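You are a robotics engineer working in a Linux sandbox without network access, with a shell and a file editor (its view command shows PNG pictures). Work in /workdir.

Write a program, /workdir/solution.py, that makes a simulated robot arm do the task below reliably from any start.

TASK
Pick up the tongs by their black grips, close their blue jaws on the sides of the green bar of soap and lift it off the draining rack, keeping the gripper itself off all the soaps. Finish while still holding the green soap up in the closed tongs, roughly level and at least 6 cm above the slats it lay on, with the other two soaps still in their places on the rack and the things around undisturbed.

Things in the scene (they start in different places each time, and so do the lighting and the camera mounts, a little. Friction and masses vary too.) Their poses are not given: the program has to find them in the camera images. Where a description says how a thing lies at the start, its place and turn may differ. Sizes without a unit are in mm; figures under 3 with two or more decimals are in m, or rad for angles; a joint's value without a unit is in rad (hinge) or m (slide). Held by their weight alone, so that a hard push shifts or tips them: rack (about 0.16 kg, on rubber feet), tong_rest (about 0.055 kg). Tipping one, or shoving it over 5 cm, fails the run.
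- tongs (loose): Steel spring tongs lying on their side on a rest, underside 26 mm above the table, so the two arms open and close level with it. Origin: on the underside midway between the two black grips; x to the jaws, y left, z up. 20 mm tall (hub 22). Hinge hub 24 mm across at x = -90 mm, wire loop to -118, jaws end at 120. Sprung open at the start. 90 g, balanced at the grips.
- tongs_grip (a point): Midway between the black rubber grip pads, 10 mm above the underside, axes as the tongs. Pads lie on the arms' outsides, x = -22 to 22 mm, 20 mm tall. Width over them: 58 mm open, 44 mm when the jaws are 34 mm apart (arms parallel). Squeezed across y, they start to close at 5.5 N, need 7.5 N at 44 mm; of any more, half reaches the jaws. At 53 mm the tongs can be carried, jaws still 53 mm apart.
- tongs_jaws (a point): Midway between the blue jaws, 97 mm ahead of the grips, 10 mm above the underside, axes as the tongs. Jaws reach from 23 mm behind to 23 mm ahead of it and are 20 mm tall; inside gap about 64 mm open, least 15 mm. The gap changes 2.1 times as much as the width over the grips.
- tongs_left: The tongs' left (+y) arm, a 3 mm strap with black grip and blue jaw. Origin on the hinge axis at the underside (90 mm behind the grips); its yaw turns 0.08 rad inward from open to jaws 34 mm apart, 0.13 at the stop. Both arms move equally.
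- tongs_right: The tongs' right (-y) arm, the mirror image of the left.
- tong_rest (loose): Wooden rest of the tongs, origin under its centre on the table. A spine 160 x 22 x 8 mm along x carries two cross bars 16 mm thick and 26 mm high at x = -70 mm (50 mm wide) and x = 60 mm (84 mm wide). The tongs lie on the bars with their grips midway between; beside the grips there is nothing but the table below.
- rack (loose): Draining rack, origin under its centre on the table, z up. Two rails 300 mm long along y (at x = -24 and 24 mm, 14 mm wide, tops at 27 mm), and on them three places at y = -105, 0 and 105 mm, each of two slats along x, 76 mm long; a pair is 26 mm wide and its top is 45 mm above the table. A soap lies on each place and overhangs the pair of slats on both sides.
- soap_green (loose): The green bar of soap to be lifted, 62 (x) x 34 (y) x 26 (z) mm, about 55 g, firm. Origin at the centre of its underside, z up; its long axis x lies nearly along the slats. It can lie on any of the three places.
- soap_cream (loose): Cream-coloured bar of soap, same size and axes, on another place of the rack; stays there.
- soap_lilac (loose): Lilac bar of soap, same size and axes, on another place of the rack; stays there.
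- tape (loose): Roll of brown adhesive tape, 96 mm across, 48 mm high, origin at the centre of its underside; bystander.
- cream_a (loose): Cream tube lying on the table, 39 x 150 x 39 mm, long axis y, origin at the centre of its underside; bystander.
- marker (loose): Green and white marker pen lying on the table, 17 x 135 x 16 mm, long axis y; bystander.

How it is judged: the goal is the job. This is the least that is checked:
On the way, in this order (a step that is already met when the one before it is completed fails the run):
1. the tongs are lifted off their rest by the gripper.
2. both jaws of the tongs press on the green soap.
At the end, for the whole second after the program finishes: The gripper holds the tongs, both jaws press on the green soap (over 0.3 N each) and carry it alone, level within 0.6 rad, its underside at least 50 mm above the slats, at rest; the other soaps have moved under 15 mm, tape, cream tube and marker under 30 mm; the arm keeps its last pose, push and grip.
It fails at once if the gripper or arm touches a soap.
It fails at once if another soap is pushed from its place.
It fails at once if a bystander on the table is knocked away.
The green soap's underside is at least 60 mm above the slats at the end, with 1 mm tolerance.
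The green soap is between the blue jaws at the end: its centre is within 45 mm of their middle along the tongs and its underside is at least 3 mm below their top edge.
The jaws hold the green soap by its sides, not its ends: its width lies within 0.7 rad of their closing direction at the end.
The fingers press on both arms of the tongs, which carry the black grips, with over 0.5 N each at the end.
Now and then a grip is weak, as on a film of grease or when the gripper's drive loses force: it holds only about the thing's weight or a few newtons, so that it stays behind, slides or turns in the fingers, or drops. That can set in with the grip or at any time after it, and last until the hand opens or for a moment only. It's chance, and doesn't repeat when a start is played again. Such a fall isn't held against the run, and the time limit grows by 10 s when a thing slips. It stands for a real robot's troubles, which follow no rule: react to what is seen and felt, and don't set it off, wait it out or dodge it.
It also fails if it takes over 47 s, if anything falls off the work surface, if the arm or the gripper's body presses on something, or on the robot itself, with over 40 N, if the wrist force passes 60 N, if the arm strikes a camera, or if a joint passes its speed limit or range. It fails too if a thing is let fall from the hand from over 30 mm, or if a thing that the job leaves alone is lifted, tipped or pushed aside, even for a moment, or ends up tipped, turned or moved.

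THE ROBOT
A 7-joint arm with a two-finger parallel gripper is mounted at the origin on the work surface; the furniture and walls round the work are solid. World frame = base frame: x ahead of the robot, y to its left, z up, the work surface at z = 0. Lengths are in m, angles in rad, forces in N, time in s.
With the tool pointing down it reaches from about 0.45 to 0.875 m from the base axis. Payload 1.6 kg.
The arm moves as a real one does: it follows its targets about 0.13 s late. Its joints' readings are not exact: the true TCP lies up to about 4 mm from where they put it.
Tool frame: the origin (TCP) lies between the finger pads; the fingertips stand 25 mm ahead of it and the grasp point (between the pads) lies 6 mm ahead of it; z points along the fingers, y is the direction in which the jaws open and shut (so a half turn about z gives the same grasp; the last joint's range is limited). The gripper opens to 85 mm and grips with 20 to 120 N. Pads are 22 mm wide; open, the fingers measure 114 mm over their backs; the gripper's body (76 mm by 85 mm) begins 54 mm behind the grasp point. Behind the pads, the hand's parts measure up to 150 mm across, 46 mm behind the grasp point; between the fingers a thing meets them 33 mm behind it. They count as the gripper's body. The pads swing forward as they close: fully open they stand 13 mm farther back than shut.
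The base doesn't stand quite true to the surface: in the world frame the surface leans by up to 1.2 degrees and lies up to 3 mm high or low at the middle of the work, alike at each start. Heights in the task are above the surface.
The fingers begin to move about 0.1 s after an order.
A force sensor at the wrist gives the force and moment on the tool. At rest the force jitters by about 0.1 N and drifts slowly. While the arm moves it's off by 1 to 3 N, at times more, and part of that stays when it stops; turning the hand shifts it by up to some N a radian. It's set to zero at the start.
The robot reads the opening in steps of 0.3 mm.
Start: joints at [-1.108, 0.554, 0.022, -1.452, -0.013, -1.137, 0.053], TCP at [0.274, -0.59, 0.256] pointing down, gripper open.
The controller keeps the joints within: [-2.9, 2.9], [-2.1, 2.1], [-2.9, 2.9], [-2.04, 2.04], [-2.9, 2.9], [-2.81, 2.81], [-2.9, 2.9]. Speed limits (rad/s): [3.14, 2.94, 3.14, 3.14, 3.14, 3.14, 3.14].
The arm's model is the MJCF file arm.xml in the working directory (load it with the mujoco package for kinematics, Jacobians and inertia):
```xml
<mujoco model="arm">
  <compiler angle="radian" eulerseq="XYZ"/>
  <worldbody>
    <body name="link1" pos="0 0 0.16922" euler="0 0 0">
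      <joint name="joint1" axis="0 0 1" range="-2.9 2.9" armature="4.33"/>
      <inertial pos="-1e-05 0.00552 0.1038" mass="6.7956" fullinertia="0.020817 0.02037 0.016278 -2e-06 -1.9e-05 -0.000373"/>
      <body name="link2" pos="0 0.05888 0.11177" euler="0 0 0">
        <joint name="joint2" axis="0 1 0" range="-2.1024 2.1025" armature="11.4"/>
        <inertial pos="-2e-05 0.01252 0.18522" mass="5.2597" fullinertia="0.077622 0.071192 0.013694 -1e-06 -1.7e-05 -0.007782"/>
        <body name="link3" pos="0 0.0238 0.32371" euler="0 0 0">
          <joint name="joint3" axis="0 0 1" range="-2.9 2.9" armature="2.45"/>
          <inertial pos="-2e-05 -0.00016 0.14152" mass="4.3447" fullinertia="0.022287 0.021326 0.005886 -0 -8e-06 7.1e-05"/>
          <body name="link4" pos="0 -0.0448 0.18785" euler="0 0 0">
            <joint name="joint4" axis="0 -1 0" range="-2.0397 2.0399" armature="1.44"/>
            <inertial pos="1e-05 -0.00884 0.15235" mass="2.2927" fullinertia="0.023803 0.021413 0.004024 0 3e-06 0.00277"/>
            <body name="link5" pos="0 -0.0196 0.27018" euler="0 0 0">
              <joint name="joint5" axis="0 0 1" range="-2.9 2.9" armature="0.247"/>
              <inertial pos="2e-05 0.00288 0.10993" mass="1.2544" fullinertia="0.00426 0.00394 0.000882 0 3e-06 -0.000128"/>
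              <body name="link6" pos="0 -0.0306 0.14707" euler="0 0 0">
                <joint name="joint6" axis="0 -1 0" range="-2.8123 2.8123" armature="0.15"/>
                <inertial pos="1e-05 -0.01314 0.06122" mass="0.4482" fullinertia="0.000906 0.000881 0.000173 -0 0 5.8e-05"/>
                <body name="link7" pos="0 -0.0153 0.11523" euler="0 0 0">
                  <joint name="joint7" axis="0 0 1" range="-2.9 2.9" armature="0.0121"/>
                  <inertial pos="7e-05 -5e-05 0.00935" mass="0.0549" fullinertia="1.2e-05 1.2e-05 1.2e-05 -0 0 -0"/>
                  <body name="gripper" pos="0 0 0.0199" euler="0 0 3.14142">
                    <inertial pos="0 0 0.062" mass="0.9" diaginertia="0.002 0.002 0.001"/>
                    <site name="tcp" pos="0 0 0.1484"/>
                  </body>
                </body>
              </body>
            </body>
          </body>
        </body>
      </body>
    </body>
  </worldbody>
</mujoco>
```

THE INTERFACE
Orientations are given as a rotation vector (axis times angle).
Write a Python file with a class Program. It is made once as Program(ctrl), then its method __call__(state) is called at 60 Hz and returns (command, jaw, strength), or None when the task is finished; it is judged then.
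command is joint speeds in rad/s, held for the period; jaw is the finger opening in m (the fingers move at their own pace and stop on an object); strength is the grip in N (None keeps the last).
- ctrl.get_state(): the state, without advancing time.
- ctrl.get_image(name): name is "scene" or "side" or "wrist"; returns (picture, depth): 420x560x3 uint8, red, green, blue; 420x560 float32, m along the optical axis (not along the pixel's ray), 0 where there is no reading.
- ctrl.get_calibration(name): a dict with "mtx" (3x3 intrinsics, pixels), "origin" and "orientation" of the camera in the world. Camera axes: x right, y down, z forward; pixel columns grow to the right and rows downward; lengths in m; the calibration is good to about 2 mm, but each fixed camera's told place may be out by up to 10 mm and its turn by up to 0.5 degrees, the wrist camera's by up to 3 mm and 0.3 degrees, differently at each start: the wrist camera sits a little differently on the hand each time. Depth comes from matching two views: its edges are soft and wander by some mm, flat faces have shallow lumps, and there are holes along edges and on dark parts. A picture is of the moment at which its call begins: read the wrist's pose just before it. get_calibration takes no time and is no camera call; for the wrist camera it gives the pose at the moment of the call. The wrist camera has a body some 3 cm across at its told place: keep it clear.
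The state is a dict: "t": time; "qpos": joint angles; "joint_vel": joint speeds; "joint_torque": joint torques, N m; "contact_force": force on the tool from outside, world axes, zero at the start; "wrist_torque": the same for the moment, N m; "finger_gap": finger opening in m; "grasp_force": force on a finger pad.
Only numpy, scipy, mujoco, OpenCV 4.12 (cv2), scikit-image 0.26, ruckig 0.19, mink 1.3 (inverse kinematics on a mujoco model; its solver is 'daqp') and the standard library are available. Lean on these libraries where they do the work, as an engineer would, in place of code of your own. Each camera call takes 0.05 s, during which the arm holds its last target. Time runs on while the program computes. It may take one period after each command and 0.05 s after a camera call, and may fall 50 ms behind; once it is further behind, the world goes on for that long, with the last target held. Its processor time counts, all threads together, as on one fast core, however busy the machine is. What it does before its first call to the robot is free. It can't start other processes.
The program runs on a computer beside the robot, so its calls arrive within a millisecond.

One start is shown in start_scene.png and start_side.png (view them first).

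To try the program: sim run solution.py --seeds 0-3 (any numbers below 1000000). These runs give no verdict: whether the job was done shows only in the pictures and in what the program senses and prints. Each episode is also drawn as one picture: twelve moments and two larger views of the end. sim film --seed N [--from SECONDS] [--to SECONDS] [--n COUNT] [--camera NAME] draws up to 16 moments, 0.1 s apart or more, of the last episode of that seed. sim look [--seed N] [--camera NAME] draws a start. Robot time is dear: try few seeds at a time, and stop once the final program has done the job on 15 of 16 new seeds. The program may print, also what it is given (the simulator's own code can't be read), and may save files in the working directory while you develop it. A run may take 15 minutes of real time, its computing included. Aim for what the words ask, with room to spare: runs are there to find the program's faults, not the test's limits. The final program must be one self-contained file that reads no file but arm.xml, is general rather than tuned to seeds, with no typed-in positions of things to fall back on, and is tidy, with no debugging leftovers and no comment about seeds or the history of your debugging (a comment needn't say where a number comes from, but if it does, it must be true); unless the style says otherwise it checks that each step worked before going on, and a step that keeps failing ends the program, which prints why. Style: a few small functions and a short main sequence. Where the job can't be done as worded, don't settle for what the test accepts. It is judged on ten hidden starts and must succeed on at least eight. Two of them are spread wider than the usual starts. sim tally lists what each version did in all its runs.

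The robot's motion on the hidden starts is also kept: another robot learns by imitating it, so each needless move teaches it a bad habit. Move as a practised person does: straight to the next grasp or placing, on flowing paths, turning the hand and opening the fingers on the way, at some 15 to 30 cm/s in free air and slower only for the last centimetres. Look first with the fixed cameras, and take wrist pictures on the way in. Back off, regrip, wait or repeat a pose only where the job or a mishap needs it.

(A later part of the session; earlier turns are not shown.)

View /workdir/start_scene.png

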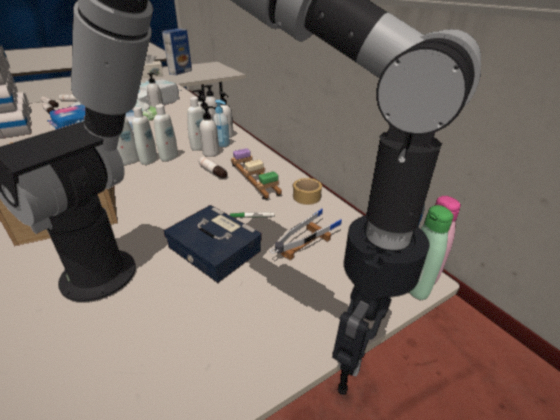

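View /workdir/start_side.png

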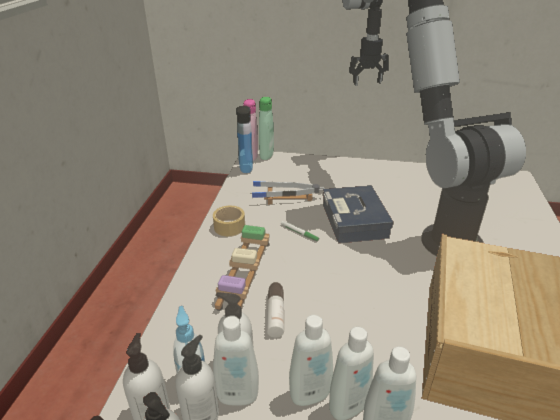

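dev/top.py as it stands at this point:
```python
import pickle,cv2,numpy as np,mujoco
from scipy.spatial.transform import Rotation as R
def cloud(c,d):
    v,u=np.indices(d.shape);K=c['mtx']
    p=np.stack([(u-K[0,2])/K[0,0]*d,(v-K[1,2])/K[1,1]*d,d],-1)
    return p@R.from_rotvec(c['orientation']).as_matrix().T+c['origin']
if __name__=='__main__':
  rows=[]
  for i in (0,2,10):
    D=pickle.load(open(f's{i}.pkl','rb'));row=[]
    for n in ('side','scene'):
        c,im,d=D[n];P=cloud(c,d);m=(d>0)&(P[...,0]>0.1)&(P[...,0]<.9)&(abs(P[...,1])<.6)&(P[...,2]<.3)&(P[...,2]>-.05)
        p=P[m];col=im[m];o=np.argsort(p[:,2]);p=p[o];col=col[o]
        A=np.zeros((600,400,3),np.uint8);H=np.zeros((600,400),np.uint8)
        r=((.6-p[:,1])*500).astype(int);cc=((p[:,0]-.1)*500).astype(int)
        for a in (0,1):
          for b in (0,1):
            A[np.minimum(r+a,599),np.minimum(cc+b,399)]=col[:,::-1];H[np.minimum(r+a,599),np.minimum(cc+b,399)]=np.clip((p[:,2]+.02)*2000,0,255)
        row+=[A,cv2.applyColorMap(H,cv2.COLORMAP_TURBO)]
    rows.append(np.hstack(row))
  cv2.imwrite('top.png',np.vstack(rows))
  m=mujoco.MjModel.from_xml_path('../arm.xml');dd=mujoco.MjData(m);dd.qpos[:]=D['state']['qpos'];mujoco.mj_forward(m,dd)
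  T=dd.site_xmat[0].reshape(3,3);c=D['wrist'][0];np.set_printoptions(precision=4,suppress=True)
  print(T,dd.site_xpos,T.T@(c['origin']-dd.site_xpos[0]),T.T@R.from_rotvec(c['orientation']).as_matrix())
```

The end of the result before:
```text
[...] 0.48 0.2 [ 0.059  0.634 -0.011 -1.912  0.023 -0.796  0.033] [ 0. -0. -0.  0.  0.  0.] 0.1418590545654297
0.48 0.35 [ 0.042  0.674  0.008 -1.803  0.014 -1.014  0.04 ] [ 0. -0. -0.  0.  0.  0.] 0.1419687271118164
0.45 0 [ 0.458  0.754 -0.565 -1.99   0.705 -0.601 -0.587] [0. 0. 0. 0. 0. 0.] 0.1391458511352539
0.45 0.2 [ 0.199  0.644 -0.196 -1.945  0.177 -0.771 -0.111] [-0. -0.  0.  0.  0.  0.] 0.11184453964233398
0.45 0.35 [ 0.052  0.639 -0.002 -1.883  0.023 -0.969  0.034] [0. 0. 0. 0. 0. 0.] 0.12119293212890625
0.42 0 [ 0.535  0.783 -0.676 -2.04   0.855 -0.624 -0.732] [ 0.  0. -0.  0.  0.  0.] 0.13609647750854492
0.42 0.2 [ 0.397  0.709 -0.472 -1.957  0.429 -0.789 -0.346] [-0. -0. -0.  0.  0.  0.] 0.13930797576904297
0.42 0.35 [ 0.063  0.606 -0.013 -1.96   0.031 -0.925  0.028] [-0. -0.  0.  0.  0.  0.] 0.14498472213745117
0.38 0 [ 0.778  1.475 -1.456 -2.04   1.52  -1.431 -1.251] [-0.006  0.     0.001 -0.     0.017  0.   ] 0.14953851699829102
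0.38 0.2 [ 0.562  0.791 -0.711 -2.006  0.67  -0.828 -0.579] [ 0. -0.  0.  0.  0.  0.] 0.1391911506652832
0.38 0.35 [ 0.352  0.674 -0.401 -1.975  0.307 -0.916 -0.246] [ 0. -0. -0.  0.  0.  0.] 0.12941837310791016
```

```bash
cd /workdir/dev; cat > v0.py <<'E'
import cv2, mink, mujoco, numpy as np, ruckig, pickle, time
from scipy.spatial.transform import Rotation
DT=1/60
def rot(p): return Rotation.from_euler('ZYX',[p[3],p[4],np.pi]).as_matrix()
class Program:
    def __init__(s,ctrl):
        s.ik=mink.Configuration(mujoco.MjModel.from_xml_path('arm.xml'))
        s.task=mink.FrameTask('tcp','site',1,.3);s.post=mink.PostureTask(s.ik.model,.003,gain=.02)
        s.lim=[mink.ConfigurationLimit(s.ik.model,gain=.2,min_distance_from_limits=.03),mink.VelocityLimit(s.ik.model,{f'joint{i}':2.2 for i in range(1,8)})]
        s.ctrl=ctrl;s.state=ctrl.get_state();s.ik.update(s.state['qpos']);s.post.set_target(s.state['qpos'])
        T=s.ik.get_transform_frame_to_world('tcp','site').as_matrix()
        s.otg,s.inp,s.out=ruckig.Ruckig(5,DT),ruckig.InputParameter(5),ruckig.OutputParameter(5)
        s.inp.current_position=[*T[:3,3],np.arctan2(T[1,0],T[0,0]),0]
        s.inp.max_acceleration=[1,1,1,4,3];s.inp.max_jerk=[8,8,8,30,20]
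        s.jaw=.085;s.g=s.main();s.pics=[];s.log=[]
    def move(s,goal,v=.25,blend=1e-5):
        s.inp.target_position=list(goal);s.inp.max_velocity=[v,v,v,1.3,.8]
        while np.linalg.norm((np.array(s.inp.current_position)-goal)*[1,1,1,.1,.1])>blend:
            s.otg.update(s.inp,s.out);s.out.pass_to_input(s.inp);yield
    def wait(s,t):
        for _ in range(int(t/DT)): yield
    def pic(s,n='wrist'):
        st=s.ctrl.get_state();s.pics.append((st,s.ctrl.get_calibration(n),*s.ctrl.get_image(n)))
    def main(s):
        g=np.array([.47,-.16,.17,.5,0])
        yield from s.move(g,.25,.08);s.pic()
        yield from s.move(g,.25,.03);s.pic()
        yield from s.move(g);yield from s.wait(.6);s.pic()
        g[2]=.12
        yield from s.move(g);yield from s.wait(.6);s.pic()
        g=np.array([.56,.11,.16,-.2,0])
        yield from s.move(g,.25,.05);s.pic()
        yield from s.move(g);yield from s.wait(.6);s.pic()
        s.jaw=.053;yield from s.wait(1);s.pic()
        pickle.dump((s.pics,s.log),open('dev/v0.pkl','wb'))
    def __call__(s,st):
        s.state=st
        if next(s.g,0)==0: return None
        p=np.array(s.inp.current_position)
        s.task.set_target(mink.SE3.from_rotation_and_translation(mink.SO3.from_matrix(rot(p)),p[:3]))
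        v=mink.solve_ik(s.ik,[s.task,s.post],DT,'daqp',1e-6,limits=s.lim);s.ik.integrate_inplace(v,DT)
        s.log.append((st,s.ik.q,p))
        return v,s.jaw,30
E
cd ..; sim run dev/v0.py --seeds 10; cd dev; cat > sh0.py <<'E'
from top import *
np.set_printoptions(precision=4,suppress=True,linewidth=190)
pics,log=pickle.load(open('v0.pkl','rb'));T=[]
for st,c,im,d in pics:
    P=cloud(c,d);print(st['t'],np.median(P[(d>0)&(P[...,2]<.015),2]))
    T.append(np.vstack([im[...,::-1],cv2.applyColorMap(np.clip((P[...,2]+.01)*3000*(d>0),0,255).astype(np.uint8),cv2.COLORMAP_TURBO)]))
cv2.imwrite('w.png',np.vstack([np.hstack([T[0],T[2],T[3]]),np.hstack(T[4:7])]))
for st,q,p in log[::12]: print(round(st['t'],2),q-st['qpos'],st['contact_force'],st['finger_gap'])
E
python sh0.py
```

View /workdir/dev/w.png

```text
seed 10: ran (8.57 s)
  peaks (forces smoothed over 0.04 s; joint_speed as a share of its limit): {'wrist_N': 1.24, 'joint_speed': 0.36}
seed 10 drawn, picture: /workdir/pics/film_13_10.png
1 run
1.65 -0.0013172710241648455
1.8833 -0.0015495006186844185
2.7833 -0.0018556045791724707
4.0167 -0.002008428188387229
5.1667 -0.002461603010187219
6.1667 -0.0029804746715343666
7.2167 -0.0030041468263448112
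0.0 [ 0.0002 -0.0008 -0.0003 -0.0015  0.0001  0.0024 -0.0001] [0. 0. 0.] 0.08534599999999999
0.2 [ 0.0169 -0.0085  0.0085 -0.0277 -0.005   0.0185 -0.0178] [-0.3683 -0.3152 -0.2594] 0.08503899999999999
0.4 [ 0.0322 -0.037   0.0226 -0.0745 -0.0114  0.0381 -0.0644] [-0.7356 -1.7922  0.365 ] 0.08503899999999999
0.6 [ 0.0335 -0.0337  0.0267 -0.0725 -0.0127  0.0375 -0.0662] [-0.4934 -0.1922  1.0935] 0.08503899999999999
0.8 [ 0.0349 -0.0277  0.0302 -0.064  -0.013   0.0337 -0.0601] [-1.7471 -0.8025 -1.9324] 0.08503899999999999
1.0 [ 0.037  -0.022   0.0335 -0.0554 -0.0134  0.0301 -0.0537] [ 1.0583 -2.0623 -1.113 ] 0.08503899999999999
1.2 [ 0.0392 -0.0157  0.0365 -0.0465 -0.0144  0.0267 -0.0473] [ 0.2735 -0.1337 -0.8135] 0.08503899999999999
1.4 [ 0.0413 -0.0089  0.0392 -0.0374 -0.0162  0.0232 -0.0411] [-0.925  -2.3661 -0.3414] 0.08503899999999999
1.6 [ 0.1108  0.0068 -0.0441 -0.0106  0.0137  0.0199 -0.0697] [-0.0805 -2.7891 -0.3553] 0.08503899999999999
1.85 [ 0.0928  0.0148 -0.03   -0.0011  0.0107  0.0143 -0.0583] [ 0.6603 -2.894   0.156 ] 0.08503899999999999
2.1 [ 0.0024  0.0148  0.0321 -0.0004 -0.0199  0.0082  0.0015] [ 1.3832 -1.6875 -0.298 ] 0.08503899999999999
2.3 [ 0.0001  0.0008 -0.0002 -0.0004 -0.0017  0.0007  0.001 ] [ 1.521  -2.4141 -0.3751] 0.08503899999999999
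2.5 [ 0.0002  0.0002 -0.0002 -0.0004 -0.      0.0001  0.0003] [ 1.4983 -2.2173  0.1076] 0.08503899999999999
2.7 [ 0.0002  0.0002 -0.0002 -0.0004  0.0001  0.0001  0.0001] [ 1.49  -2.283  0.179] 0.08503899999999999
2.95 [ 0.0095  0.0055 -0.0117 -0.0004  0.0035  0.0062 -0.0038] [ 1.2727 -2.0338 -0.0053] 0.08503899999999999
3.15 [ 0.0635  0.0472 -0.0774 -0.0013  0.0316  0.0466 -0.0309] [ 0.2712 -3.2757  0.9452] 0.08503899999999999
3.35 [ 0.0273  0.0251 -0.032  -0.0013  0.02    0.0251 -0.0186] [ 1.2585 -2.3026 -2.0098] 0.08503899999999999
3.55 [ 0.0011  0.0003 -0.0018 -0.0014  0.0023  0.0017 -0.0015] [ 1.5915 -1.8715 -0.4394] 0.08503899999999999
3.75 [ 0.0008  0.0014 -0.0008 -0.0014  0.0006  0.0001 -0.0001] [ 1.7426 -2.5235  0.5076] 0.08503899999999999
3.95 [ 0.0008  0.0014 -0.0002 -0.0014  0.0003  0.0001 -0.    ] [ 1.8587 -2.1165  0.075 ] 0.08503899999999999
4.2 [-0.0103 -0.0047  0.0276 -0.0001 -0.0191 -0.0089  0.0437] [ 1.2709 -2.26    0.0039] 0.08503899999999999
4.4 [ 0.0373 -0.0081  0.0281  0.002  -0.0177 -0.0129  0.146 ] [ 0.6816 -2.9038  0.342 ] 0.08503899999999999
4.6 [ 0.0569 -0.0042  0.0219  0.0077 -0.013  -0.0152  0.1632] [ 2.7114 -5.24   -0.3316] 0.08503899999999999
4.8 [ 0.0576  0.0022  0.0174  0.018  -0.0103 -0.0193  0.1591] [ 1.1015 -2.5666  0.6395] 0.08503899999999999
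5.0 [ 0.0575  0.0101  0.0135  0.028  -0.0085 -0.0233  0.1532] [-0.6385 -2.4466  1.136 ] 0.08503899999999999
5.25 [ 0.0374  0.0118  0.0064  0.0258 -0.0055 -0.0196  0.1021] [0.4176 0.1625 0.4086] 0.08503899999999999
5.45 [ 0.0219  0.0138  0.0092  0.0335 -0.0065 -0.0246  0.0848] [ 0.8424 -2.13   -1.763 ] 0.08503899999999999
5.65 [-0.0088  0.0009  0.0128  0.0003 -0.0084 -0.0046  0.0144] [ 0.4212 -1.1171  0.1586] 0.08503899999999999
5.85 [-0.0086 -0.0005  0.0106 -0.0038 -0.0065 -0.0008  0.0061] [ 0.4624 -1.9111 -0.2893] 0.08503899999999999
6.05 [-0.0061 -0.0006  0.0085 -0.0033 -0.0051 -0.0003  0.0047] [ 0.4712 -1.4679 -0.3492] 0.08503899999999999
6.3 [-0.0039  0.0002  0.0054 -0.0024 -0.0033 -0.0002  0.0031] [ 0.1931 -1.4308 -0.4447] 0.08503899999999999
6.5 [-0.0042  0.0002  0.0057 -0.0023 -0.0032 -0.0001  0.0031] [ 0.2701 -1.4567 -0.0118] 0.061092999999999995
6.7 [-0.0034  0.0003  0.0046 -0.0021 -0.0026 -0.0001  0.0026] [ 0.3123 -1.4707  0.019 ] 0.053111
6.9 [-0.0028  0.0004  0.0038 -0.0019 -0.0021 -0.0001  0.0021] [ 0.1754 -1.5119 -0.0589] 0.053111
7.1 [-0.0023  0.0004  0.0032 -0.0017 -0.0017 -0.0001  0.0017] [ 0.1954 -1.3784 -0.1826] 0.053111
```

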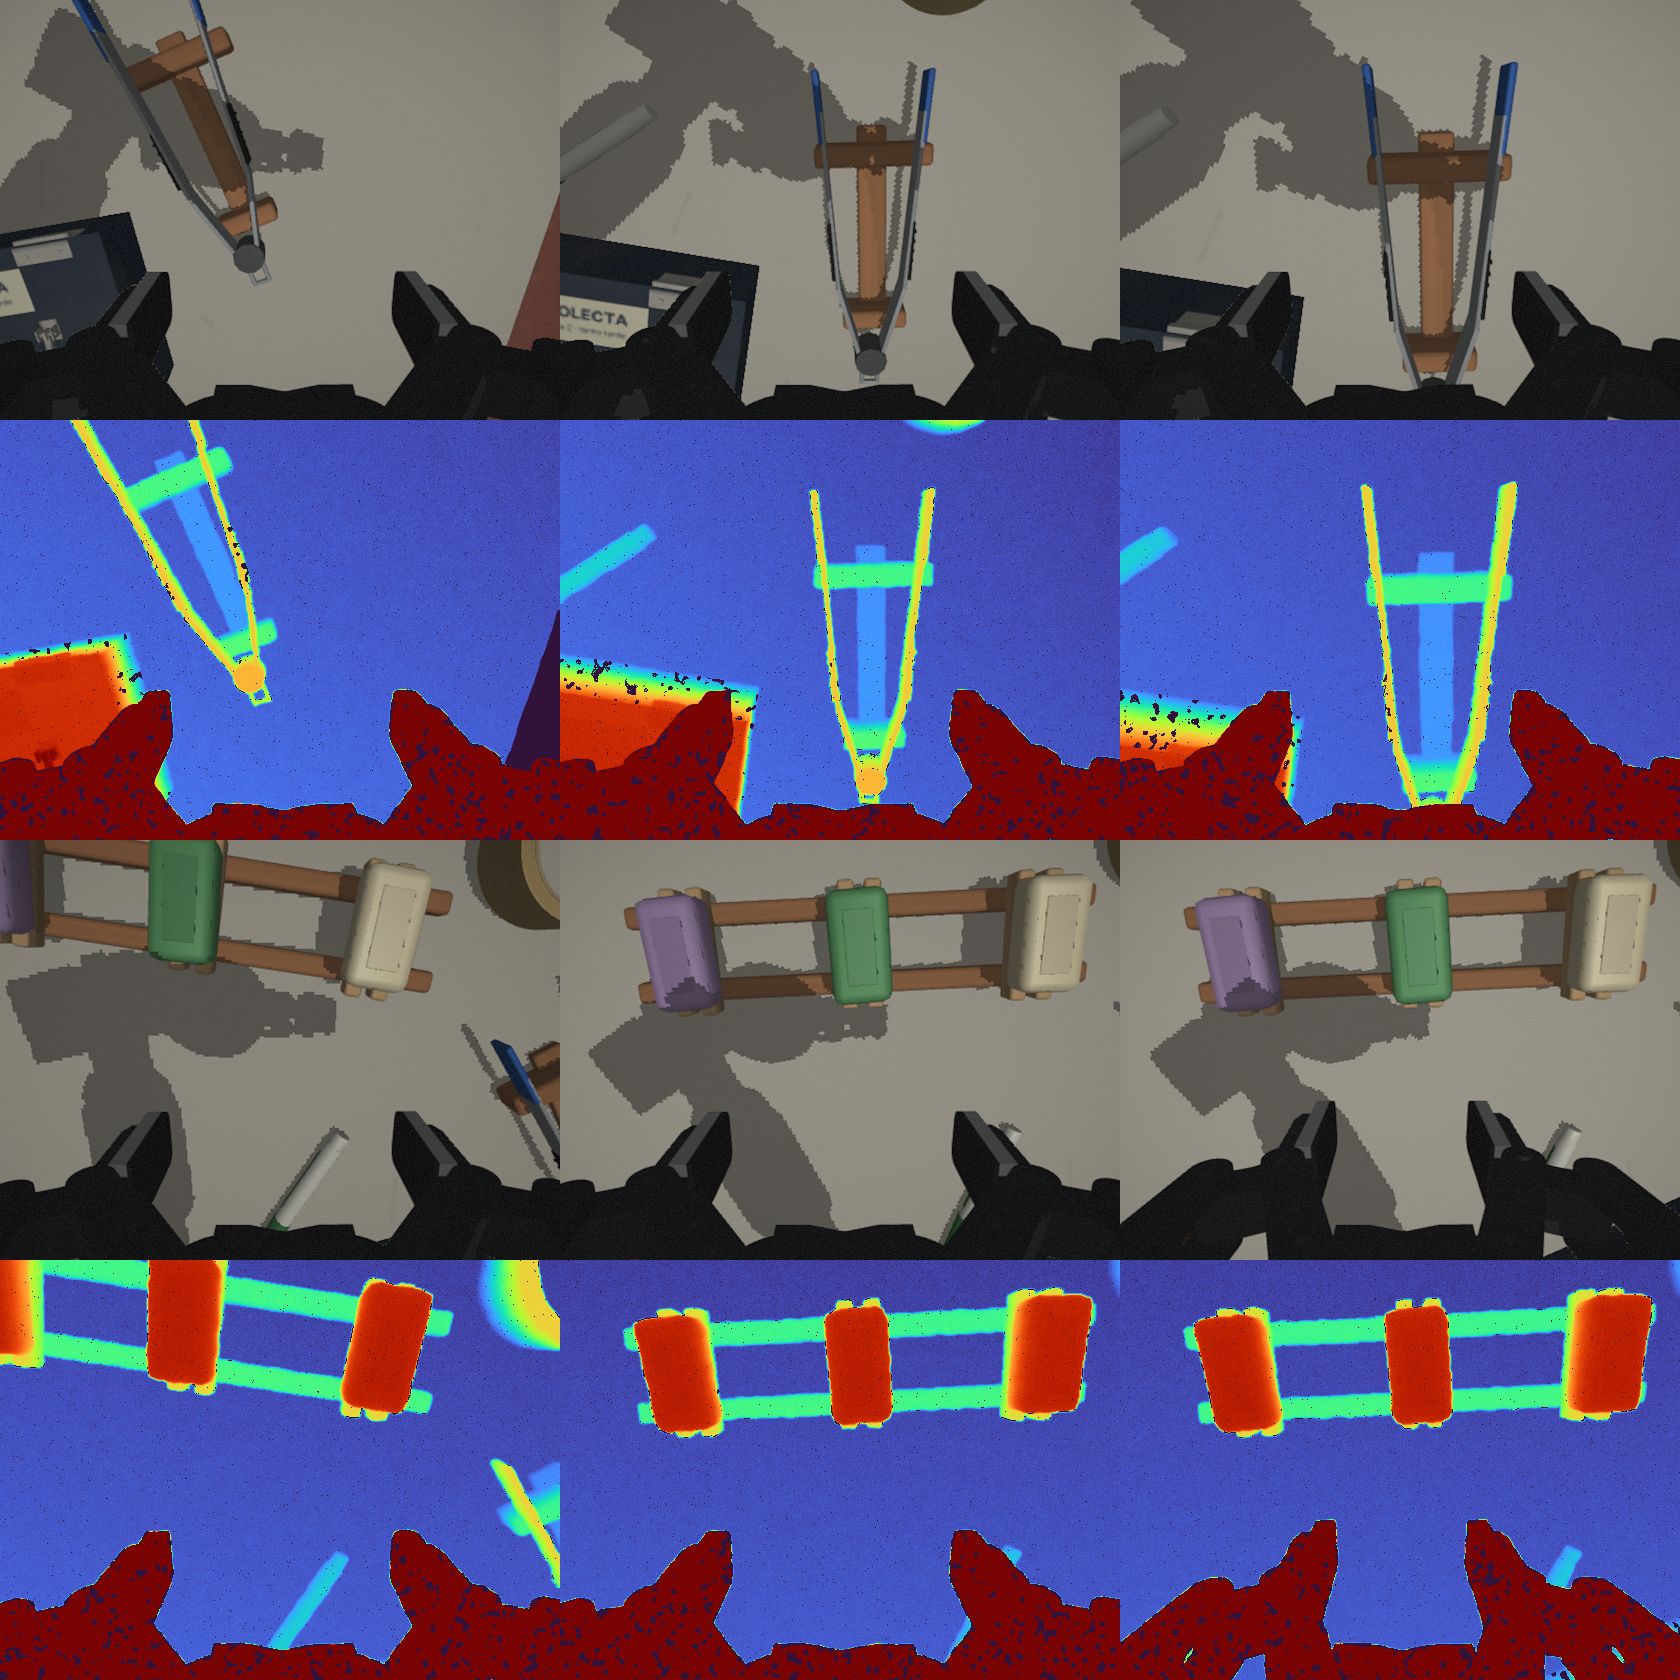

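```bash
cd /workdir/dev; cat > shape.py <<'E'
from top import *
np.set_printoptions(precision=4,suppress=True,linewidth=190)
pics,log=pickle.load(open('v0.pkl','rb'))
for j in (1,2):
    st,c,im,d=pics[j];P=cloud(c,d);p=P[(d>0)&(abs(P[...,2]+.002)<.005)];w=np.linalg.lstsq(np.c_[p[:,:2],np.ones(len(p))],p[:,2])[0];h=P[...,2]-P[...,:2]@w[:2]-w[2]
    m=(d>0)&(h>.034)&(h<.055);n,L,S,_=cv2.connectedComponentsWithStats(m.astype(np.uint8));m=L==1+np.argmax(S[1:,4])
    hub=cv2.erode((m&(h>.046)).astype(np.uint8),np.ones((5,5)))>0;H=np.median(P[hub],0)[:2];q=P[m][:,:2]-H;far=q[np.linalg.norm(q,axis=1)>.18];a=np.arctan2(far[:,1],far[:,0]);k=a>a.mean();a=(np.median(a[k])+np.median(a[~k]))/2
    q=q@np.array([[np.cos(a),-np.sin(a)],[np.sin(a),np.cos(a)]]);print(w,H,a,q[:,0].max(),np.percentile(h[m],[50,90]))
    hsv=cv2.cvtColor(im,cv2.COLOR_RGB2HSV)[m]
    for x in np.arange(-.01,.215,.01):
        k=abs(q[:,0]-x)<.002
        if k.any() and j==2:print(round(x,3),np.percentile(abs(q[k,1]),[5,50,95]),np.median(hsv[k],0))
m=mujoco.MjModel.from_xml_path('../arm.xml');dd=mujoco.MjData(m)
for st,c,im,d in pics:
    dd.qpos[:]=st['qpos'];mujoco.mj_forward(m,dd);T=dd.site_xmat[0].reshape(3,3);p=(cloud(c,d)[d>0]-dd.site_xpos[0])@T
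    p=p[(p[:,2]>-.005)&(p[:,2]<.035)&(abs(p[:,0])<.03)]
    print(T.T@(c['origin']-dd.site_xpos[0]),np.percentile(p[p[:,1]>0],[3,50,97],axis=0).T.ravel(),np.percentile(p[p[:,1]<0],[3,50,97],axis=0).T.ravel())
E
python shape.py
```

```text
[-0.0126  0.0035  0.0049] [ 0.3745 -0.2359] 0.5134957574009082 0.2086595331352034 [0.045  0.0475]
[-0.0133  0.003   0.005 ] [ 0.3748 -0.236 ] 0.517647338138113 0.20694687698898634 [0.0448 0.0473]
-0.01 [0.0007 0.0041 0.0108] [78. 12. 67.]
0.0 [0.0007 0.006  0.0111] [75. 11. 67.]
0.01 [0.0003 0.0041 0.011 ] [83. 11. 39.]
0.02 [0.0107 0.0121 0.0158] [ 90.   6. 106.]
0.03 [0.0134 0.0149 0.019 ] [ 90.    7.  104.5]
0.04 [0.0164 0.0179 0.0216] [ 90.   7. 113.]
0.05 [0.0196 0.0207 0.0243] [ 90.   6. 120.]
0.06 [0.022  0.0228 0.0258] [ 90.   7. 105.]
0.07 [0.0228 0.0246 0.0288] [90.  8. 66.]
0.08 [0.0235 0.0256 0.0283] [90.  9. 57.]
0.09 [0.0238 0.0256 0.029 ] [90.   8.  61.5]
0.1 [0.0252 0.0274 0.0303] [83.  9. 57.]
0.11 [0.0255 0.0267 0.0295] [90.  6. 88.]
0.12 [0.0266 0.0276 0.0299] [90.  6. 97.]
0.13 [0.0277 0.0284 0.0309] [83.  7. 71.]
0.14 [0.0286 0.0293 0.0327] [90.  7. 70.]
0.15 [0.0296 0.0303 0.0332] [90.  9. 69.]
0.16 [0.03   0.0312 0.0353] [90.  7. 73.]
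0.17 [0.0311 0.0326 0.0355] [108.  34.  77.]
0.18 [0.0318 0.0333 0.0361] [109. 118.  78.]
0.19 [0.0329 0.0341 0.0371] [109.  163.5  78. ]
0.2 [0.0336 0.0348 0.038 ] [109.  165.  120.5]
[ 0.0702 -0.0025 -0.1184] [-0.0171  0.0023  0.0087  0.0401  0.0409  0.0561 -0.0046  0.0024  0.0205] [-0.0175  0.0023  0.0088 -0.0668 -0.045  -0.0442 -0.0046  0.0019  0.0224]
[ 0.0702 -0.0025 -0.1184] [-0.0166  0.0026  0.0087  0.0402  0.041   0.0547 -0.0044  0.0026  0.0231] [-0.0177  0.0031  0.0088 -0.0657 -0.0449 -0.0442 -0.0047  0.002   0.0213]
[ 0.0702 -0.0025 -0.1184] [-0.0167  0.0025  0.0087  0.0403  0.041   0.0574 -0.0045  0.0024  0.0201] [-0.0174  0.003   0.0088 -0.0696 -0.045  -0.0443 -0.0046  0.0019  0.0239]
[ 0.0702 -0.0025 -0.1184] [-0.016   0.0024  0.0087  0.0402  0.0409  0.0541 -0.0046  0.0024  0.0195] [-0.0187  0.0028  0.0089 -0.0679 -0.0449 -0.0441 -0.0045  0.002   0.0224]
[ 0.0702 -0.0025 -0.1184] [-0.0175  0.0028  0.0087  0.0403  0.041   0.0575 -0.0046  0.0024  0.0212] [-0.0163  0.0033  0.0088 -0.0668 -0.0448 -0.0441 -0.0046  0.0021  0.0224]
[ 0.0702 -0.0025 -0.1184] [-0.0168  0.0026  0.0086  0.0402  0.0409  0.0549 -0.0046  0.0019  0.0188] [-0.0195  0.0023  0.0088 -0.07   -0.0452 -0.0443 -0.0047  0.0011  0.0222]
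[ 0.0702 -0.0025 -0.1184] [-0.0159  0.0045  0.009   0.0243  0.0264  0.0412 -0.0044  0.0059  0.0243] [-0.0158  0.0046  0.009  -0.0514 -0.03   -0.0283 -0.0044  0.0058  0.0225]
```

```bash
cd /workdir; cat > solution.py <<'E'
"""Pick up the tongs by their grips and lift the green soap off the rack with them.

A hand pose is (x, y, z, yaw, pitch): the TCP, the heading of the tool's x axis (along
which the held tongs point) and that axis's dip below the horizontal.
"""
from collections import namedtuple

import cv2
import mink
import mujoco
import numpy as np
import ruckig
from scipy.optimize import least_squares
from scipy.spatial import cKDTree
from scipy.spatial.transform import Rotation

DT = 1 / 60
FAST, SLOW = 0.25, 0.08                 # m/s in free air and near things
OPEN, CARRY, SHUT = 0.085, 0.053, 0.03  # finger openings
GRIP_FORCE = 45
ELBOW = -0.4                            # joint 3: a swung elbow reaches nearer to the base
DIP = 0.22                              # nose-down tongs keep their tail above the clutter
TRAVEL_HEIGHT = 0.15
LIFT = 0.09
SOAP = np.array([0.062, 0.034, 0.026])
GREEN, BLUE = (42, 88), (100, 125)      # OpenCV hues

# The open tongs from above, in their own frame: the two arms' centre lines and the hub.
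_X = np.arange(-0.08, 0.119, 0.001)
_Y = np.interp(_X, [-0.08, -0.034, 0.12], [0.01, 0.0235, 0.0365])
_HUB = [(x - 0.09, y) for x, y in np.mgrid[-11:12, -11:12].reshape(2, -1).T / 1000 if np.hypot(x, y) < 0.0115]
TONGS = np.vstack([np.c_[_X, _Y], np.c_[_X, -_Y], _HUB])

View = namedtuple("View", "points height hsv")  # per pixel; NaN where there is no depth


class Mishap(Exception):
    """A step did not work."""


def turn(yaw):
    return np.array([[np.cos(yaw), -np.sin(yaw)], [np.sin(yaw), np.cos(yaw)]])


def tool_axes(yaw, pitch):
    return Rotation.from_euler("ZYX", [yaw, pitch, np.pi]).as_matrix()


def hand_pose(place, yaw, pitch, tool_point):
    """The pose that puts a point of the tool frame at a place in the world."""
    return np.r_[place - tool_axes(yaw, pitch) @ tool_point, yaw, pitch]


def raised(pose, by):
    return pose + [0, 0, by, 0, 0]


def look(ctrl, camera, shift=0):
    """Take a picture: world points, their heights above the table, and their colours."""
    calibration = ctrl.get_calibration(camera)
    picture, depth = ctrl.get_image(camera)
    rows, columns = np.indices(depth.shape)
    unproject = Rotation.from_rotvec(calibration["orientation"]).as_matrix() @ np.linalg.inv(calibration["mtx"])
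    depth = np.where(depth > 0, depth, np.nan)
    points = np.dstack([columns * depth, rows * depth, depth]) @ unproject.T + (calibration["origin"] + shift)
    low = points[::5, ::5].reshape(-1, 3)
    low = low[(abs(low[:, 2]) < 0.04) & (np.hypot(low[:, 0], low[:, 1]) < 1)]
    if len(low) < 100:
        raise Mishap(f"the {camera} camera does not see the table")
    basis, plane = np.c_[low[:, :2], np.ones(len(low))], [0, 0, np.median(low[:, 2])]
    for tolerance in (0.015, 0.007, 0.004):
        flat = abs(basis @ plane - low[:, 2]) < tolerance
        plane = np.linalg.lstsq(basis[flat], low[flat, 2], rcond=None)[0]
    height = points @ [-plane[0], -plane[1], 1] - plane[2]
    return View(points, height, cv2.cvtColor(picture, cv2.COLOR_RGB2HSV))


def coloured(view, hues):
    return cv2.inRange(view.hsv, (hues[0], 50, 25), (hues[1], 255, 255)) > 0


def match_tongs(xy):
    """Search a set of points for the tongs' outline. Returns (score, x, y, yaw)."""
    cell, half = 0.005, 30
    corner = xy.min(0) - 0.03
    index = np.round((xy - corner) / cell).astype(int)
    filled = np.zeros(index.max(0) + 7, np.float32)
    filled[tuple(index.T)] = 1
    matches = []
    for yaw in np.arange(-np.pi, np.pi, 0.1):
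        outline = np.zeros((2 * half + 1,) * 2, np.float32)
        outline[tuple(np.round(TONGS @ turn(yaw).T / cell).astype(int).T + half)] = 1
        beside = cv2.dilate(outline, np.ones((9, 9))) - cv2.dilate(outline, np.ones((5, 5)))
        score = cv2.filter2D(filled, -1, outline / outline.sum() - beside / beside.sum(), borderType=cv2.BORDER_CONSTANT)
        matches.append((score.max(), *(corner + cell * np.array(np.unravel_index(score.argmax(), score.shape))), yaw))
    return max(matches)


def find_tongs(view, top=0.046):
    """The middle of the grips and the heading of the tongs, or None."""
    near = np.hypot(view.points[..., 0], view.points[..., 1]) < 0.95
    points = view.points[near & (view.height > top - 0.016) & (view.height < top + 0.01)]
    if len(points) < 50:
        return None
    score, *guess = match_tongs(points[:, :2])
    print('score', score)
    if score < 0.3:
        return None
    tree = cKDTree(TONGS)

    def distances(pose, some):
        return tree.query((some[:, :2] - pose[:2]) @ turn(pose[2]))[0]

    points = points[np.linalg.norm(points[:, :2] - guess[:2], axis=1) < 0.14]
    points = points[::len(points) // 600 + 1]
    points = points[distances(guess, points) < 0.012]
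    x, y, yaw = least_squares(distances, guess, args=(points,), loss="soft_l1", f_scale=0.003, x_scale=[1, 1, 10], max_nfev=15).x
    return np.array([x, y, np.percentile(points[:, 2], 70) - 0.01]), yaw


def find_soap(view, heading=None):
    """The centre of the green soap and the direction of its length nearest to heading, or None."""
    near = np.hypot(view.points[..., 0], view.points[..., 1]) < 0.95
    green = coloured(view, GREEN) & near & (view.height > 0.019)
    count, labels, stats, _ = cv2.connectedComponentsWithStats(cv2.dilate(green.astype(np.uint8), np.ones((3, 3))))
    for label in sorted(range(1, count), key=lambda k: -stats[k, cv2.CC_STAT_AREA]):
        blob = green & (labels == label)
        if blob.sum() < 40:
            break
        if np.percentile(view.height[blob], 90) > 0.09:
            continue
        points = view.points[blob]
        top = np.percentile(points[:, 2], 80)
        xy = points[points[:, 2] > top - 0.012, :2]
        centre, sides, angle = cv2.minAreaRect((xy * 1000).astype(np.float32))
        print('sides', sides)
        if not (20 < min(sides) < 55 and 42 < max(sides) < 85):
            continue
        if heading is None:
            heading = np.arctan2(centre[1], centre[0])
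        yaw = np.radians(angle + 90 * (sides[1] > sides[0]))
        yaw = heading + (yaw - heading + np.pi / 2) % np.pi - np.pi / 2
        # The far end may be out of the picture, so measure from the near end.
        centre = np.array(centre) / 1000 + turn(yaw)[:, 0] * (SOAP[0] - max(sides) / 1000) / 2
        return np.r_[centre, top - SOAP[2] / 2], yaw
    return None
E
cd dev; cat > t1.py <<'E'
import sys,pickle,time;sys.path.insert(0,'..')
from solution import *
np.set_printoptions(precision=4,suppress=True,linewidth=190)
class C:
    def __init__(s,c,im,d): s.c,s.i=c,(im,d)
    def get_calibration(s,n): return s.c
    def get_image(s,n): return s.i
if __name__=='__main__':
  for i in range(12):
    D=pickle.load(open(f's{i}.pkl','rb'))
    for n in ('side','scene'):
        t=time.process_time();v=look(C(*D[n]),n);print(i,n,find_tongs(v),find_soap(v),time.process_time()-t,'@')
  for p in pickle.load(open('v0.pkl','rb'))[0]:
    t=time.process_time();v=look(C(*p[1:]),n);t1=time.process_time();print(find_tongs(v),find_soap(v),t1-t,time.process_time()-t1,'@')
E
OMP_NUM_THREADS=1 python t1.py | tr '\n@' ' \n' | sed -E 's/np.float64//g; s/(\.[0-9]{4})[0-9]+/\1/g'
```

```text
score 0.5944 sides (41.4847, 65.7681) 0 side (array([ 0.467 , -0.3903,  0.0149]), (-0.3041)) (array([0.5141, 0.0822, 0.0443]), (-0.2217)) 0.6024 
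 score 0.4459 sides (37.5992, 63.6006) 0 scene (array([ 0.4651, -0.3971,  0.0404]), (-0.2630)) (array([0.5175, 0.0749, 0.0657]), (-0.1396)) 0.3766 
 score 0.7166 sides (57.4541, 46.7140) 1 side (array([ 0.5102, -0.1949,  0.0291]), (-0.3146)) (array([0.5939, 0.2528, 0.0547]), (0.1291)) 0.4702 
 score 0.8265 sides (66.2564, 46.4826) 1 scene (array([ 0.5168, -0.1902,  0.0312]), (-0.3080)) (array([0.5958, 0.2592, 0.057 ]), (0.1232)) 0.4239 
 score 0.6672 sides (62.8584, 50.1205) 2 side (array([ 0.5791, -0.2177,  0.0393]), (-0.0226)) (array([ 0.6658, -0.0252,  0.0659]), (0.0135)) 0.4866 
 score 0.6330 sides (46.0492, 63.0361) 2 scene (array([ 0.5786, -0.2173,  0.028 ]), (-0.0230)) (array([ 0.6624, -0.0163,  0.0539]), (-0.0584)) 0.4959 
 score 0.6487 sides (46.1109, 67.4033) 3 side (array([ 0.5219, -0.246 ,  0.0196]), (0.2275)) (array([0.589 , 0.2105, 0.0482]), (-0.2610)) 0.3386 
 score 0.6612 sides (49.0220, 61.5172) 3 scene (array([ 0.5011, -0.2528,  0.032 ]), (0.2180)) (array([0.5755, 0.2111, 0.0602]), (-0.2859)) 0.2049 
 score 0.7505 sides (48.9377, 56.6640) 4 side (array([ 0.4294, -0.2873,  0.0308]), (0.1595)) (array([0.5793, 0.0721, 0.0571]), (-0.0204)) 0.4471 
 score 0.9446 sides (47.5404, 58.0890) 4 scene (array([ 0.4225, -0.2941,  0.0346]), (0.1620)) (array([0.5769, 0.0721, 0.0563]), (-0.2342)) 0.2860 
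 score 0.6680 sides (39.5878, 64.2991) 5 side (array([ 0.4626, -0.3631,  0.019 ]), (0.0797)) (array([0.5799, 0.275 , 0.0466]), (-0.1921)) 0.5066 
 score 0.5869 sides (52.1120, 56.3179) 5 scene (array([ 0.4494, -0.3596,  0.0382]), (0.0745)) (array([0.5727, 0.2787, 0.0597]), (-0.4316)) 0.4719 
 score 0.7479 sides (39.7348, 60.2854) 6 side (array([ 0.4734, -0.2189,  0.035 ]), (0.4723)) (array([0.5568, 0.2131, 0.0639]), (-0.0177)) 0.2418 
 score 0.9033 sides (47.1129, 60.0503) 6 scene (array([ 0.476 , -0.2261,  0.0385]), (0.4847)) (array([0.5585, 0.2093, 0.0644]), (-0.2432)) 0.4497 
 score 0.6981 sides (44.1965, 60.3258) 7 side (array([ 0.5877, -0.1884,  0.0294]), (0.0933)) (array([0.5065, 0.073 , 0.0589]), (-0.0458)) 0.5119 
 score 0.6920 sides (50.5051, 60.6130) 7 scene (array([ 0.5781, -0.1949,  0.0296]), (0.0960)) (array([0.4997, 0.0727, 0.0576]), (-0.1574)) 0.3180 
 score 0.6600 sides (58.1736, 44.2896) 8 side (array([ 0.4525, -0.3049,  0.0138]), (-0.1202)) (array([0.6439, 0.2445, 0.042 ]), (0.2425)) 0.5272 
 score 0.7581 sides (64.5705, 45.3856) 8 scene (array([ 0.4352, -0.3128,  0.0369]), (-0.1083)) (array([0.6308, 0.238 , 0.0643]), (0.5162)) 0.4194 
 score 0.7170 sides (57.2248, 42.7878) 9 side (array([ 0.4863, -0.2228,  0.037 ]), (0.5708)) (array([0.4873, 0.2654, 0.0645]), (0.1679)) 0.4935 
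 score 0.6953 sides (64.6591, 50.7576) 9 scene (array([ 0.4989, -0.2147,  0.032 ]), (0.5892)) (array([0.4908, 0.2788, 0.0548]), (0.1254)) 0.4328 
 score 0.7593 sides (62.0172, 48.3752) 10 side (array([ 0.4602, -0.1789,  0.0231]), (0.5218)) (array([0.6229, 0.0962, 0.0524]), (0.0751)) 0.6155 
 score 0.7557 sides (42.5337, 61.8607) 10 scene (array([ 0.4553, -0.19  ,  0.0392]), (0.5214)) (array([0.6256, 0.0891, 0.0669]), (-0.0492)) 0.5651 
 score 0.6775 sides (60.8278, 47.9035) 11 side (array([ 0.4202, -0.3317,  0.0352]), (-0.5452)) (array([0.575 , 0.1241, 0.0637]), (0.0248)) 0.5139 
 score 0.8329 sides (44.6828, 57.5652) 11 scene (array([ 0.3924, -0.3379,  0.03  ]), (-0.5113)) (array([0.5515, 0.1167, 0.0518]), (-0.2386)) 0.5481 
 score 0.8733 (array([ 0.4522, -0.1917,  0.0344]), (0.5108)) None 0.0309 0.1173 
 score 0.8819 (array([ 0.4536, -0.1906,  0.0342]), (0.5122)) None 0.0118 0.1049 
 score 0.9173 (array([ 0.4519, -0.1913,  0.0339]), (0.5135)) None 0.0253 0.1335 
 score 0.8019 (array([ 0.455 , -0.19  ,  0.0334]), (0.5157)) None 0.0163 0.1198 
 score 0.3738 sides (35.4636, 61.3927) (array([ 0.5419, -0.068 ,  0.0315]), (-2.6604)) (array([0.6215, 0.0889, 0.0556]), (-0.1216)) 0.0293 0.1169 
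 score 0.2863 sides (34.3380, 62.8659) None (array([0.6215, 0.089 , 0.0554]), (-0.1171)) 0.0244 0.1126 
 score 0.3039 sides (34.3281, 62.5064) (array([0.5955, 0.207 , 0.0339]), (2.8551)) (array([0.6218, 0.0889, 0.0554]), (-0.1101)) 0.0240 0.1414
```

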